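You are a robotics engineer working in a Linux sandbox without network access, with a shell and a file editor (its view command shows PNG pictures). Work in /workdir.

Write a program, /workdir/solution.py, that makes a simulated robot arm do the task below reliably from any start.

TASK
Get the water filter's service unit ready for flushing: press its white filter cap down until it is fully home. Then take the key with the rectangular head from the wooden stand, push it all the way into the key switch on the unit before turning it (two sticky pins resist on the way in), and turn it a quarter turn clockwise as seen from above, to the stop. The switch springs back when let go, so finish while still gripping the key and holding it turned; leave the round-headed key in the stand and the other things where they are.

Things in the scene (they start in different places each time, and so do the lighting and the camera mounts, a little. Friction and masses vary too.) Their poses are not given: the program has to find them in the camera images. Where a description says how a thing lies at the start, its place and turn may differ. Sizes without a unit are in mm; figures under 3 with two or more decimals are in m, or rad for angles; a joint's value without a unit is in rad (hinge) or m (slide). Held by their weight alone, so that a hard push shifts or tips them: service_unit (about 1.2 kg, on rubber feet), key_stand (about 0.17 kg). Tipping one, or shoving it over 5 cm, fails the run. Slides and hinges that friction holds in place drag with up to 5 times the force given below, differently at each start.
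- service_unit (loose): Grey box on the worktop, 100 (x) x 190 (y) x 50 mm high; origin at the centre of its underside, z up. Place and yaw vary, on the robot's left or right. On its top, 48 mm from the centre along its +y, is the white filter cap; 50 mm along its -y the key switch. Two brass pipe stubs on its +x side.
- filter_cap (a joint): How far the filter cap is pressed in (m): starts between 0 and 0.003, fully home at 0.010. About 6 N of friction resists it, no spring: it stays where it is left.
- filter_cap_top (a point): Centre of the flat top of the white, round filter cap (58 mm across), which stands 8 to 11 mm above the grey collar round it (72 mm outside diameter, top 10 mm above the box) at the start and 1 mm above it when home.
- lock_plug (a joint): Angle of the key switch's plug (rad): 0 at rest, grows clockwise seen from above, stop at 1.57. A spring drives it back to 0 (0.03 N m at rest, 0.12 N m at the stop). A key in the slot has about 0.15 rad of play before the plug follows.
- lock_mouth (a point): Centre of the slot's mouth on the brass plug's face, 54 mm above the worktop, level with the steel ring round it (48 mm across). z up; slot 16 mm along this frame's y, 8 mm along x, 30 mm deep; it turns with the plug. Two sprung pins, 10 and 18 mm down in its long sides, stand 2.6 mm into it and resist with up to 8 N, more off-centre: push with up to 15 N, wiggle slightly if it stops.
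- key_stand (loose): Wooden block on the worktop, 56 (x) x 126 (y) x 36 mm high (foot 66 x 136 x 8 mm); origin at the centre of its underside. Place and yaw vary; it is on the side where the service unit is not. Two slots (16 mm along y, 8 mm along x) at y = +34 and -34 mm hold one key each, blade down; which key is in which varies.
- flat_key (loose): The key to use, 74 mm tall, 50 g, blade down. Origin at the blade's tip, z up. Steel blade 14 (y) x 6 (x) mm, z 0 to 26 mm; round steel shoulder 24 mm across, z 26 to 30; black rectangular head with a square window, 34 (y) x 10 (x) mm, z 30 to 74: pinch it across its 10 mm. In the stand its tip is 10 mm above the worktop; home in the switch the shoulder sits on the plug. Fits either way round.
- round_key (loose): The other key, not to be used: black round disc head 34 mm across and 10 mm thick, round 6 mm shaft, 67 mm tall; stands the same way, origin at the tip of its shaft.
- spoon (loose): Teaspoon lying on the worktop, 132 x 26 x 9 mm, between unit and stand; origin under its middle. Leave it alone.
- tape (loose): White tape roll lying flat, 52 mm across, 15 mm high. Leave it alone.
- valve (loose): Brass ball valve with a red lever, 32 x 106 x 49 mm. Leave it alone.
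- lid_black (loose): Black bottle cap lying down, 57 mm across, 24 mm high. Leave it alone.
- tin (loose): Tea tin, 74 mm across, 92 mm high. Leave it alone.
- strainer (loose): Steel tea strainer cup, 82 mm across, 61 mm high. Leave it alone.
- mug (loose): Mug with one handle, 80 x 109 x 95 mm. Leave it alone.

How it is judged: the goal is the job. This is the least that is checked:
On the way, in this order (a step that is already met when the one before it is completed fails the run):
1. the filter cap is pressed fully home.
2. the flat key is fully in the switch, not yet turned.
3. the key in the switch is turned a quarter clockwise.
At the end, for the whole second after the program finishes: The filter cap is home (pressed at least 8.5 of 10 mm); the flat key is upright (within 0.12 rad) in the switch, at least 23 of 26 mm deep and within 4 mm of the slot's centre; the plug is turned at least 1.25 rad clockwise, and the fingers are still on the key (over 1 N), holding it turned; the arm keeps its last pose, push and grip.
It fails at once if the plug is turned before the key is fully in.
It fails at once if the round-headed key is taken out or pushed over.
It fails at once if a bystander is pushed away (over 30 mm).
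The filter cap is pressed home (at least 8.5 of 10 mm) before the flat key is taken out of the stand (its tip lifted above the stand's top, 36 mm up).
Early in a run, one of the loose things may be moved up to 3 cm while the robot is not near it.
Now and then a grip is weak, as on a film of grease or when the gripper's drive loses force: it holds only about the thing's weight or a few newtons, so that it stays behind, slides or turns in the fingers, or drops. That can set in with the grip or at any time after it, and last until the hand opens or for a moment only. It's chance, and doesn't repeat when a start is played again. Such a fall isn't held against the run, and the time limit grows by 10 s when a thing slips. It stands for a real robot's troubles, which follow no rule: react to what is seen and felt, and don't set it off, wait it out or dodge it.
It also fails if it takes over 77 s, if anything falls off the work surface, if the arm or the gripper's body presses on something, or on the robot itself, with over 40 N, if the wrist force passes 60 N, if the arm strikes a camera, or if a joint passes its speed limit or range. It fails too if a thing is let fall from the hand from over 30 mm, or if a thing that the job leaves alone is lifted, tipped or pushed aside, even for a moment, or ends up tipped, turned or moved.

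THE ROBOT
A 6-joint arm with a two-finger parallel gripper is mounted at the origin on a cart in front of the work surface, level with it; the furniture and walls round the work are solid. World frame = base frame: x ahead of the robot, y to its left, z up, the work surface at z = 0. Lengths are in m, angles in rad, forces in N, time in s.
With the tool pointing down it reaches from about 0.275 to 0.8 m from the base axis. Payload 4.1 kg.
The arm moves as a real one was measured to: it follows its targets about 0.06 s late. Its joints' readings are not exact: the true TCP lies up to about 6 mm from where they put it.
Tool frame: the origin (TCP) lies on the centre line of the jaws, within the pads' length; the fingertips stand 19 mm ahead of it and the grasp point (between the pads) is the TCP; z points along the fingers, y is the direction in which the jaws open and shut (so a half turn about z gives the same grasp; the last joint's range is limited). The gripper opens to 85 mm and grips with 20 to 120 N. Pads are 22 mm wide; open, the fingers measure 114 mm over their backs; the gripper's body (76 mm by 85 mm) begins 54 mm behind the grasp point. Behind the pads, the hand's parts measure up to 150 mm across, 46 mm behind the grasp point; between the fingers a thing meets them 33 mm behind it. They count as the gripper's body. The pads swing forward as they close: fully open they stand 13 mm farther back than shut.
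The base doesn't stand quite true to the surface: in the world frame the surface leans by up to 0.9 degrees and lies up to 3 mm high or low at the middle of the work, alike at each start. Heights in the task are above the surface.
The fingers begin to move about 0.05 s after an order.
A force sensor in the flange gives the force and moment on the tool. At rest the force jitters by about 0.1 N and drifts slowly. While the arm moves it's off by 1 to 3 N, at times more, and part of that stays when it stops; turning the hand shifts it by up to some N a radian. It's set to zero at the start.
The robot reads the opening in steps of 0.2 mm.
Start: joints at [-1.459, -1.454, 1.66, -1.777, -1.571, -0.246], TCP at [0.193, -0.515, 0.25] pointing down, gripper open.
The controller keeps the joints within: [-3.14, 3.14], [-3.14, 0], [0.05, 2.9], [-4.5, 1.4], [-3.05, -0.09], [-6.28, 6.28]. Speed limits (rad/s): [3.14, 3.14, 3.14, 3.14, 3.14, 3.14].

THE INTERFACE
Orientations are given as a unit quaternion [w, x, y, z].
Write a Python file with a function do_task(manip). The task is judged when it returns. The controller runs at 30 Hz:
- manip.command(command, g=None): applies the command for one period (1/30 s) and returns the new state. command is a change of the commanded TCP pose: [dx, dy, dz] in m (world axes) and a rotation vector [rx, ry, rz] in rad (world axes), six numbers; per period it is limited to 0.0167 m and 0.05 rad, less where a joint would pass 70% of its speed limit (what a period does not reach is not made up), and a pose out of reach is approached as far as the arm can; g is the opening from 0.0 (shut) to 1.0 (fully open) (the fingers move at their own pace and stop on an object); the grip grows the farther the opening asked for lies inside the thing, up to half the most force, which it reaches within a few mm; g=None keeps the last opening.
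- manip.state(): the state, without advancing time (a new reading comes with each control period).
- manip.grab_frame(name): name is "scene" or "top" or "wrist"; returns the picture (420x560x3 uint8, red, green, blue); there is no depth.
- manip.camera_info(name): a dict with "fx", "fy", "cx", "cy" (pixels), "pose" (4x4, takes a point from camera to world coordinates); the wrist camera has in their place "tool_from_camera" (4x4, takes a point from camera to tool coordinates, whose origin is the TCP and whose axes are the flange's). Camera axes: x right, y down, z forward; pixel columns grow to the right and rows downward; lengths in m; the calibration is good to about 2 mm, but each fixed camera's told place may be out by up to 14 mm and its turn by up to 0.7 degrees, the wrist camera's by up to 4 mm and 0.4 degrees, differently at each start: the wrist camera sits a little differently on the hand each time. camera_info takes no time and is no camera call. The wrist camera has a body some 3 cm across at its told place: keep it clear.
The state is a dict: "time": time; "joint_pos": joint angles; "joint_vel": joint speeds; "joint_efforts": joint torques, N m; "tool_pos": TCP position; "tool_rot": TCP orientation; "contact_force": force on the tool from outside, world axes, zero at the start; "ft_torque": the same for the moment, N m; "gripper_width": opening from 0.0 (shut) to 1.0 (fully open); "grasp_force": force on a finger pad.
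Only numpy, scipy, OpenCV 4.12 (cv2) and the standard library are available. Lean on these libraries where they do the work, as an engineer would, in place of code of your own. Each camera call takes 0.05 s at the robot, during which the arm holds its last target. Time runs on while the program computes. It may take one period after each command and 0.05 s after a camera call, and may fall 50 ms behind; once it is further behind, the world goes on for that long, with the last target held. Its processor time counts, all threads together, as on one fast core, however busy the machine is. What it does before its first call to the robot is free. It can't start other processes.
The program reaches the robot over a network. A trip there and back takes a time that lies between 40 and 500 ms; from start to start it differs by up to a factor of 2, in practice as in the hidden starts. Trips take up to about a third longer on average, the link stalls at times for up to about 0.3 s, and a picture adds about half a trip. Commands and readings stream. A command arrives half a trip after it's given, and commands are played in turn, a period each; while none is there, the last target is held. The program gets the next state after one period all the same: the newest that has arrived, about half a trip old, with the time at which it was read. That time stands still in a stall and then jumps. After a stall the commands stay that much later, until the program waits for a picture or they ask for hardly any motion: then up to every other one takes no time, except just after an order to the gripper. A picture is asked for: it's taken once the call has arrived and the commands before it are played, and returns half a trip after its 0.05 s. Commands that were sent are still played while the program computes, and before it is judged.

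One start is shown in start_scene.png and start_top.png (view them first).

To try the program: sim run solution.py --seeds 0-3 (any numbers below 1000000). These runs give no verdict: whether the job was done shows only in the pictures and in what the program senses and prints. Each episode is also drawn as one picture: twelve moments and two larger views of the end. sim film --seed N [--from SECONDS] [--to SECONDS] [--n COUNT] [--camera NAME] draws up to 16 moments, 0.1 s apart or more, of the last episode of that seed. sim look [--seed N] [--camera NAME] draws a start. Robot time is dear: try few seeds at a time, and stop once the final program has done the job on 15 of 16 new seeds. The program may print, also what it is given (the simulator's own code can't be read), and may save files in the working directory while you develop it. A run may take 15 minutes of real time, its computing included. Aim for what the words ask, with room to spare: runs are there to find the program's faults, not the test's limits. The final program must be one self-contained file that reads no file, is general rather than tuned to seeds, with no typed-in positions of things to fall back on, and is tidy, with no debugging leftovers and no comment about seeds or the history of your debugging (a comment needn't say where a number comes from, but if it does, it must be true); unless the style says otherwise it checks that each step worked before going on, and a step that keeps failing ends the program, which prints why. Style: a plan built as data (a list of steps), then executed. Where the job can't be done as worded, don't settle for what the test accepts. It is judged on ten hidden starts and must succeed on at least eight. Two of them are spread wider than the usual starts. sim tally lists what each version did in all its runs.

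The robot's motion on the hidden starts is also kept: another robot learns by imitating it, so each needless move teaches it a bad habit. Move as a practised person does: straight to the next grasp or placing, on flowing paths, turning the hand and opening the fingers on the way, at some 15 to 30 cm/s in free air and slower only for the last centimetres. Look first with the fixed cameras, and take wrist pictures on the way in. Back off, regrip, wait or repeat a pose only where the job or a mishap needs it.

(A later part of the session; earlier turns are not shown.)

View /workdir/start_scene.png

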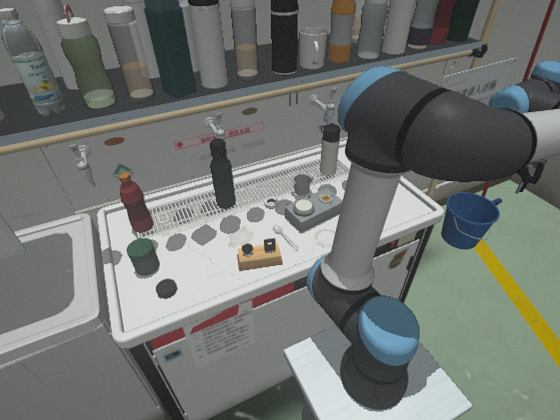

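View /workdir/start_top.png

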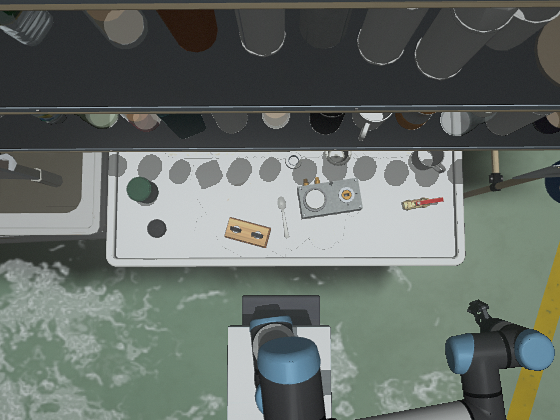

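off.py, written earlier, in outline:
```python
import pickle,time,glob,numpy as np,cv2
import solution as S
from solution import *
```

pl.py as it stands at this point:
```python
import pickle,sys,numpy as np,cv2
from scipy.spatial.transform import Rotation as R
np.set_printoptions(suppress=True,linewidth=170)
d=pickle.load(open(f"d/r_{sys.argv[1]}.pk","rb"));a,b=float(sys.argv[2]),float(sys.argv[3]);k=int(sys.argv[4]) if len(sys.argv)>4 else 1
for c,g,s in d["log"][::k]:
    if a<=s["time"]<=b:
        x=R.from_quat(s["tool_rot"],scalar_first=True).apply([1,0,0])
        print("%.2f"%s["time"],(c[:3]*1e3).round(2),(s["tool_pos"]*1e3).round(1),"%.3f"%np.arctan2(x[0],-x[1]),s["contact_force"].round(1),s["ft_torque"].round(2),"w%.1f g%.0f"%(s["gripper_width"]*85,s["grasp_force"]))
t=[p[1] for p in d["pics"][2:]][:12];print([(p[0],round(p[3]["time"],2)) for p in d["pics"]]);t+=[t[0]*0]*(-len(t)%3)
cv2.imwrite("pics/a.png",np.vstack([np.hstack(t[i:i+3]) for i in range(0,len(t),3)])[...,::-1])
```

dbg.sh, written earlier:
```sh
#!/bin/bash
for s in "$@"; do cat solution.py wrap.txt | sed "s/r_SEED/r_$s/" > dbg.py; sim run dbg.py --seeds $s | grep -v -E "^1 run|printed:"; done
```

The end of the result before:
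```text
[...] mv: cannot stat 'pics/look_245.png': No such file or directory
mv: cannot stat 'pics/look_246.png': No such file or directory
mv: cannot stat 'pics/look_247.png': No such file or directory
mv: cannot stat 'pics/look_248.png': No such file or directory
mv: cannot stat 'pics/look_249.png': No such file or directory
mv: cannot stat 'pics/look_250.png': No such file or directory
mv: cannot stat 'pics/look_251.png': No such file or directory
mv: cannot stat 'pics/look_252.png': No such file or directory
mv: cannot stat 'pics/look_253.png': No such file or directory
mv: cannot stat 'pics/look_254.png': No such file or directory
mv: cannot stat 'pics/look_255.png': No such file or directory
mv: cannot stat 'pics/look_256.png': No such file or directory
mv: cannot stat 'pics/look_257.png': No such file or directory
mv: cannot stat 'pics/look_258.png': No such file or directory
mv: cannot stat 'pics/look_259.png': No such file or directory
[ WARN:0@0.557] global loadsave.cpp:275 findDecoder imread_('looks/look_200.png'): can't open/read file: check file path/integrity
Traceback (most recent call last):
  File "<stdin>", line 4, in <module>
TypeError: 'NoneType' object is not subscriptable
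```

```bash
cd /workdir; ls pics | grep -c look; python3 - <<'E'
from off import *
i=pickle.load(open("d/p0_0.pk","rb"))["top"][1];U=[]
for f in sorted(glob.glob("pics/look_*.png")):
    if f.endswith("look_1.png"):continue
    im=cv2.imread(f)[...,::-1].copy();b=orange_blobs(View(im,i,i["pose"]));u,t=spot_unit(b),spot_stand(b)
    if u is None or t is None:print(f,u is None,t is None,im.shape,[(np.round(x[0],3),round(x[1],3),round(x[2],3)) for x in b]);continue
    U.append([*apply(u,MOUTH)[:2],np.arctan2(u[1,0],u[0,0]),*t[:2,3],np.arctan2(t[1,0],t[0,0]),len(b)])
print(len(U),np.min(U,0),np.max(U,0))
E
./dbg.sh 13 14 15 16 17 18 19 20 21 22 | grep -v drawn | tr '\n' ' ' | sed 's/seed /\nseed /g; s/  */ /g; s/DBG //g; s/peaks ([^)]*)//g'
```

```text
62
61 [ 0.45 -0.34 -0.24  0.44 -0.28 -0.6   5.  ] [0.57 0.27 0.25 0.6  0.32 0.34 8.  ]

seed 13: ran (18.07 s) : {'wrist_N': 29.57, 'joint_speed': 0.38} support 0.88 cap -0.6 23 11 keys 0.5 1.0 stand [-9.5 -8.6 -2.2] [ -0.3 -34.2 9.9] [ 0.496 -0.213 -0.002] support 0.95 unit [-6.6 1.9 -0.5] slide 0.5 insert 26.7 15 1 [ -0.4 -0. -27.6] [0.507 0.061 0.109] turn 1.81 0.21 [3.4 0.8 6. ] Done after 16.7 s. 
seed 14: ran (18.64 s) : {'wrist_N': 30.31, 'joint_speed': 0.38} support 0.91 cap -0.4 24 12 keys 0.66 1.0 stand [ 4.4 -14.1 -0.3] [ -0. -34.2 9.8] [ 0.461 -0.293 -0.003] support 0.93 unit [-3. 3.7 -0.3] slide 1.5 insert 26.4 14 0 [ -0.5 -0. -27.5] [0.497 0.128 0.109] turn 1.82 0.11 [ 1. -1.3 2.8] Done after 17.3 s. 
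seed 15: ran (17.06 s) : {'wrist_N': 31.8, 'joint_speed': 0.38} support 0.98 cap -0.5 25 12 keys -0.83 0.97 stand [ 3.6 2.6 -1.7] [ 0.1 33.6 9.9] [0.43 0.27 0.001] support 0.98 unit [-0.3 -3.8 1.1] slide 1.5 insert 26.7 13 0 [ -0.5 0. -27.8] [ 0.471 -0.172 0.107] turn 1.8 0.22 [-1.4 -3.8 2.6] Done after 15.7 s. 
seed 16: ran (18.15 s) : {'wrist_N': 30.42, 'joint_speed': 0.38} support 0.95 cap -0.5 24 11 keys 0.96 0.94 stand [12.7 12.3 0.3] [ 0.1 -34.4 9.8] [ 0.479 -0.229 -0.002] support 0.94 unit [-6.3 2.1 0.1] slide 2.5 insert 26.6 16 1 [ -0.3 0. -27.5] [0.489 0.114 0.109] turn 1.81 0.24 [0.3 1.3 2.3] Done after 16.8 s. 
seed 17: ran (17.51 s) : {'wrist_N': 27.1, 'joint_speed': 0.38} support 0.95 cap -0.3 23 12 keys 1.03 0.94 stand [19.2 -2.3 -0.9] [ 0.1 -34. 9.8] [0.572 0.145 0.002] support 0.89 unit [-0.6 -2.8 -0.2] slide 1.0 insert 26.5 14 1 [ -0.3 0. -27.6] [ 0.524 -0.387 0.105] turn 1.81 0.05 [ 0.6 -3.4 3.1] Done after 16.2 s. 
seed 18: ran (19.27 s) : {'wrist_N': 26.62, 'joint_speed': 0.38} support 0.98 cap 0.2 21 12 keys -0.3 0.89 stand [ 0.3 -13.7 -3. ] [-0. 33.5 9.9] [ 0.472 -0.203 -0.003] support 0.93 unit [-8.1 5.7 -0.2] slide 0.0 insert 26.8 13 0 [ -0.5 0.1 -27.9] [0.497 0.22 0.11 ] turn 1.81 0.26 [ 3.2 -1.4 4. ] Done after 17.9 s. 
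seed 19: ran (19.34 s) : {'wrist_N': 26.18, 'joint_speed': 0.38} support 0.98 cap -0.1 21 12 keys -0.47 0.94 stand [ -6.1 -17.9 -4.5] [-0.1 33.5 9.9] [ 0.516 -0.218 -0.002] support 0.96 unit [-5.7 2.9 -0.6] slide -1.0 insert 26.9 16 1 [ -0.4 -0.1 -27.9] [0.517 0.236 0.11 ] turn 1.81 0.16 [ 0. -0. 2.7] Done after 18.0 s. 
seed 20: ran (17.23 s) : {'wrist_N': 32.37, 'joint_speed': 0.38} support 0.93 cap -0.6 25 12 keys 0.83 0.93 stand [ 7.8 17.9 1.1] [ 0. -34. 9.8] [ 0.523 -0.126 -0.001] support 0.91 unit [-3.8 1. 0.1] slide 3.5 insert 26.1 12 0 [ -0.3 0. -27.2] [0.457 0.089 0.108] turn 1.82 0.01 [ 1.3 -4.1 6.6] Done after 15.9 s. 
seed 21: ran (18.24 s) : {'wrist_N': 29.97, 'joint_speed': 0.38} support 0.96 cap -0.7 21 11 keys 0.45 1.0 stand [-15.1 -7.3 -0.9] [ -0.1 -34. 9.8] [0.466 0.322 0.002] support 0.96 unit [5.4 0.7 0.1] slide -0.5 insert 26.8 15 1 [ -0.3 0.1 -27.8] [ 0.477 -0.327 0.105] turn 1.81 0.09 [-0.4 -3.3 2.2] Done after 16.9 s. 
seed 22: ran (22.02 s) : {'wrist_N': 29.38, 'joint_speed': 0.38} support 0.98 cap -0.1 24 11 keys -0.51 0.89 stand [ 9.1 3.7 -2.7] [-0.1 33.4 9.9] [ 0.545 -0.213 -0.002] 10.1 s, carry the key: the grip has gone weak over the stand support 0.95 unit [-9.9 1.2 -0.2] slide 0.0 insert 26.8 15 0 [ -0.5 -0. -27.9] [0.492 0.179 0.11 ] turn 1.83 0.11 [1.5 2.8 3.2] Done after 20.7 s.
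```

```bash
cd /workdir; python3 pl.py 22 9.6 12.4 2 | cut -c1-150; ls -t pics | grep _22.png | head -1 | xargs -I{} cp pics/{} pics/b.png; python3 - <<'E'
from off import *
i=pickle.load(open("d/p0_0.pk","rb"))["top"][1];O=[]
z=lambda im,u,v,w:cv2.resize((255*(im[v:v+w,u:u+w]/255.)**.7).astype(np.uint8),(480,480),interpolation=cv2.INTER_CUBIC)
for f in sorted(glob.glob("pics/look_*.png")):
    if f.endswith("look_1.png"):continue
    im=cv2.imread(f)[...,::-1].copy();v=View(im,i,i["pose"]);b=orange_blobs(v);t=spot_stand(b);y=np.arctan2(t[1,0],t[0,0])
    if abs(y)>.4:print(f,y);c=v.project(t[:3,3]).astype(int);O.append(z(im,c[0]-50,c[1]-50,100))
O=O[:1]
O.append(z(pickle.load(open("d/r_18.pk","rb"))["pics"][3][1],130,80,280))
for s in(20,19):O.append(z(pickle.load(open(f"d/r_{s}.pk","rb"))["pics"][-1][1],200,170,120))
cv2.imwrite("pics/a.png",np.hstack(O)[...,::-1])
E
```

View /workdir/pics/a.png

View /workdir/pics/b.png

```text
9.65 [0. 0. 0.] [ 545.9 -179.5   62.3] -0.044 [-0.1  0.5  0.2] [0.01 0.03 0.01] w14.9 g0
9.72 [0. 0. 0.] [ 545.9 -179.6   62.4] -0.044 [0.1 0.8 0.9] [-0.02 -0.04  0.  ] w9.2 g58
9.78 [0.  0.  0.4] [ 545.9 -179.5   62.4] -0.044 [0.  0.5 1. ] [-0.03 -0.07  0.03] w9.2 g58
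9.85 [0.  0.  1.6] [ 545.8 -179.5   62.6] -0.044 [-0.4  0.6 -0.5] [-0.01  0.01  0.01] w9.2 g58
9.92 [ 0.  -0.   3.4] [ 545.7 -179.4   64.2] -0.044 [ 0.   0.6 -1.2] [-0.01  0.01  0.  ] w9.2 g58
9.98 [0.   0.   5.49] [ 545.6 -179.4   68.8] -0.044 [ 0.3  0.3 -1.5] [-0.02  0.02  0.01] w9.7 g15
10.05 [0.   0.   1.37] [ 545.6 -179.4   77.1] -0.043 [-0.5  0.2  0.5] [ 0.03  0.1  -0.  ] w9.9 g9
10.12 [ 0.01  0.   -1.  ] [ 546.1 -179.7   84.3] -0.043 [0.1 1.  2.1] [0.01 0.05 0.01] w9.9 g9
10.18 [0. 0. 0.] [ 546.2 -179.7   84.6] -0.043 [-0.4  1.   0.4] [0.02 0.02 0.  ] w9.9 g9
10.25 [ 0.01  0.   -1.  ] [ 545.9 -179.5   82.7] -0.043 [-0.3  1.  -1.3] [ 0.02  0.06 -0.01] w9.9 g9
10.32 [ 0.    0.   -0.36] [ 545.9 -179.5   81.9] -0.043 [-0.4  0.   0.4] [ 0.02  0.02 -0.02] w9.9 g9
10.38 [ 0.01  0.   -0.79] [ 545.9 -179.5   80.3] -0.043 [-0.   0.2 -1.2] [-0.    0.04  0.02] w9.9 g9
10.45 [ 0.01  0.   -0.52] [ 545.9 -179.5   79.2] -0.043 [-0.3  0.6 -0.2] [-0.01  0.03 -0.01] w9.9 g9
10.52 [ 0.01  0.   -0.69] [ 545.9 -179.4   77.9] -0.043 [-0.3  0.6 -0.5] [0.01 0.04 0.  ] w9.9 g9
10.58 [ 0.01  0.   -0.59] [ 545.9 -179.5   76.6] -0.043 [-0.3  0.4 -0.2] [-0.01  0.03  0.01] w9.9 g9
10.65 [ 0.01  0.   -0.69] [ 545.9 -179.5   75.4] -0.043 [-0.3  0.7 -0.3] [ 0.01  0.02 -0.  ] w9.9 g9
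10.72 [ 0.01  0.   -0.64] [ 546.  -179.4   74.1] -0.043 [ 0.1  0.7 -0.2] [0.01 0.   0.01] w9.9 g9
10.78 [ 0.01  0.   -0.65] [ 546.  -179.4   72.8] -0.043 [-0.4  0.3  0. ] [-0.    0.02  0.  ] w9.9 g9
10.85 [ 0.01  0.   -0.64] [ 546.  -179.4   71.5] -0.043 [-0.6  0.3  0.1] [-0.01  0.03  0.01] w9.9 g9
10.92 [ 0.01  0.   -0.64] [ 546.  -179.4   70.3] -0.043 [-0.3  0.3 -0.5] [-0.01  0.02 -0.  ] w9.9 g9
10.98 [ 0.01  0.   -0.64] [ 546.  -179.4   69. ] -0.043 [-0.4  0.4 -0.2] [-0.    0.04 -0.01] w9.9 g9
11.05 [ 0.01  0.   -0.63] [ 546.  -179.4   67.7] -0.043 [-0.7  0.5 -0.6] [ 0.02  0.01 -0.  ] w9.9 g9
11.12 [ 0.01  0.   -0.64] [ 546.  -179.4   66.4] -0.043 [-0.4  0.7  0. ] [0.   0.03 0.01] w9.9 g9
11.18 [ 0.01  0.   -0.62] [ 546.1 -179.4   65.2] -0.043 [-0.6  0.7 -0.4] [-0.01  0.02  0.01] w9.9 g9
11.25 [ 0.01  0.   -0.63] [ 546.1 -179.4   63.9] -0.043 [-0.1  0.6 -0.1] [-0.02  0.02 -0.  ] w9.9 g9
11.32 [0. 0. 0.] [ 546.1 -179.4   62.7] -0.043 [-0.2  0.6 -1.1] [-0.02 -0.03 -0.  ] w9.9 g9
11.38 [0. 0. 0.] [ 546.  -179.4   63.5] -0.043 [-0.2  0.8  0.5] [0.02 0.03 0.01] w10.2 g0
11.45 [0. 0. 0.] [ 546.2 -179.4   63.9] -0.043 [-0.5  0.7  0.1] [ 0.03  0.02 -0.03] w19.3 g0
11.52 [0. 0. 0.] [ 546.1 -179.4   63.9] -0.043 [-0.5  0.8  0.3] [0.01 0.04 0.  ] w29.4 g0
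11.58 [-0.05 -0.02 -0.3 ] [ 546.1 -179.4   63.9] -0.043 [-0.5  0.5  0.2] [ 0.01  0.04 -0.01] w39.3 g0
11.65 [-0.05 -0.02 -0.34] [ 546.1 -179.5   63.7] -0.043 [-0.2  0.6  0.4] [ 0.01  0.03 -0.01] w46.6 g0
11.72 [-0.04 -0.01 -0.24] [ 546.  -179.5   63.1] -0.043 [-0.3  0.4 -0.1] [0.   0.03 0.01] w46.7 g0
11.78 [0.   0.   0.16] [ 545.9 -179.5   62.5] -0.043 [-0.1  0.3 -0.1] [-0.    0.03 -0.  ] w46.7 g0
11.85 [0.  0.  0.9] [ 545.8 -179.5   62.3] -0.043 [-0.4  0.2 -0. ] [-0.    0.02 -0.  ] w46.7 g0
11.92 [-0.   0.   2.5] [ 545.8 -179.5   63.1] -0.043 [-0.6  0.1  0.1] [ 0.01  0.01 -0.02] w46.7 g0
11.98 [0.   0.   4.43] [ 545.7 -179.4   66.1] -0.043 [-0.9 -0.  -0.8] [-0.01  0.02 -0.02] w46.7 g0
12.05 [0.   0.   5.22] [ 545.6 -179.4   72.5] -0.043 [-0.7  0.6 -1.1] [0.01 0.03 0.01] w46.7 g0
12.12 [0.  0.  4.4] [ 545.7 -179.4   82.1] -0.043 [-0.3  0.8 -0.3] [0.02 0.04 0.02] w46.7 g0
12.18 [0.   0.   2.45] [ 545.9 -179.5   92.2] -0.043 [-0.   1.4  0.8] [0.02 0.04 0.01] w46.7 g0
12.25 [0.   0.   1.03] [ 546.  -179.6   99.7] -0.044 [-0.5  0.4  0.1] [ 0.01  0.03 -0.  ] w46.7 g0
12.32 [ 0.    0.   -1.85] [ 546.1 -179.6  103.5] -0.044 [-0.5  0.   1.1] [ 0.02  0.06 -0.01] w46.7 g0
12.38 [-0.    0.   -3.69] [ 546.2 -179.7  102.4] -0.044 [-0.3  0.4  0.9] [-0.01  0.03 -0.  ] w46.7 g0
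[('wrist', 0.09), ('top', 0.2), ('wrist', 3.78), ('wrist', 8.4), ('top', 9.48), ('top', 12.9), ('wrist', 15.47)]
pics/look_17.png -0.4581169707154306
pics/look_22.png -0.6034010634527959
```

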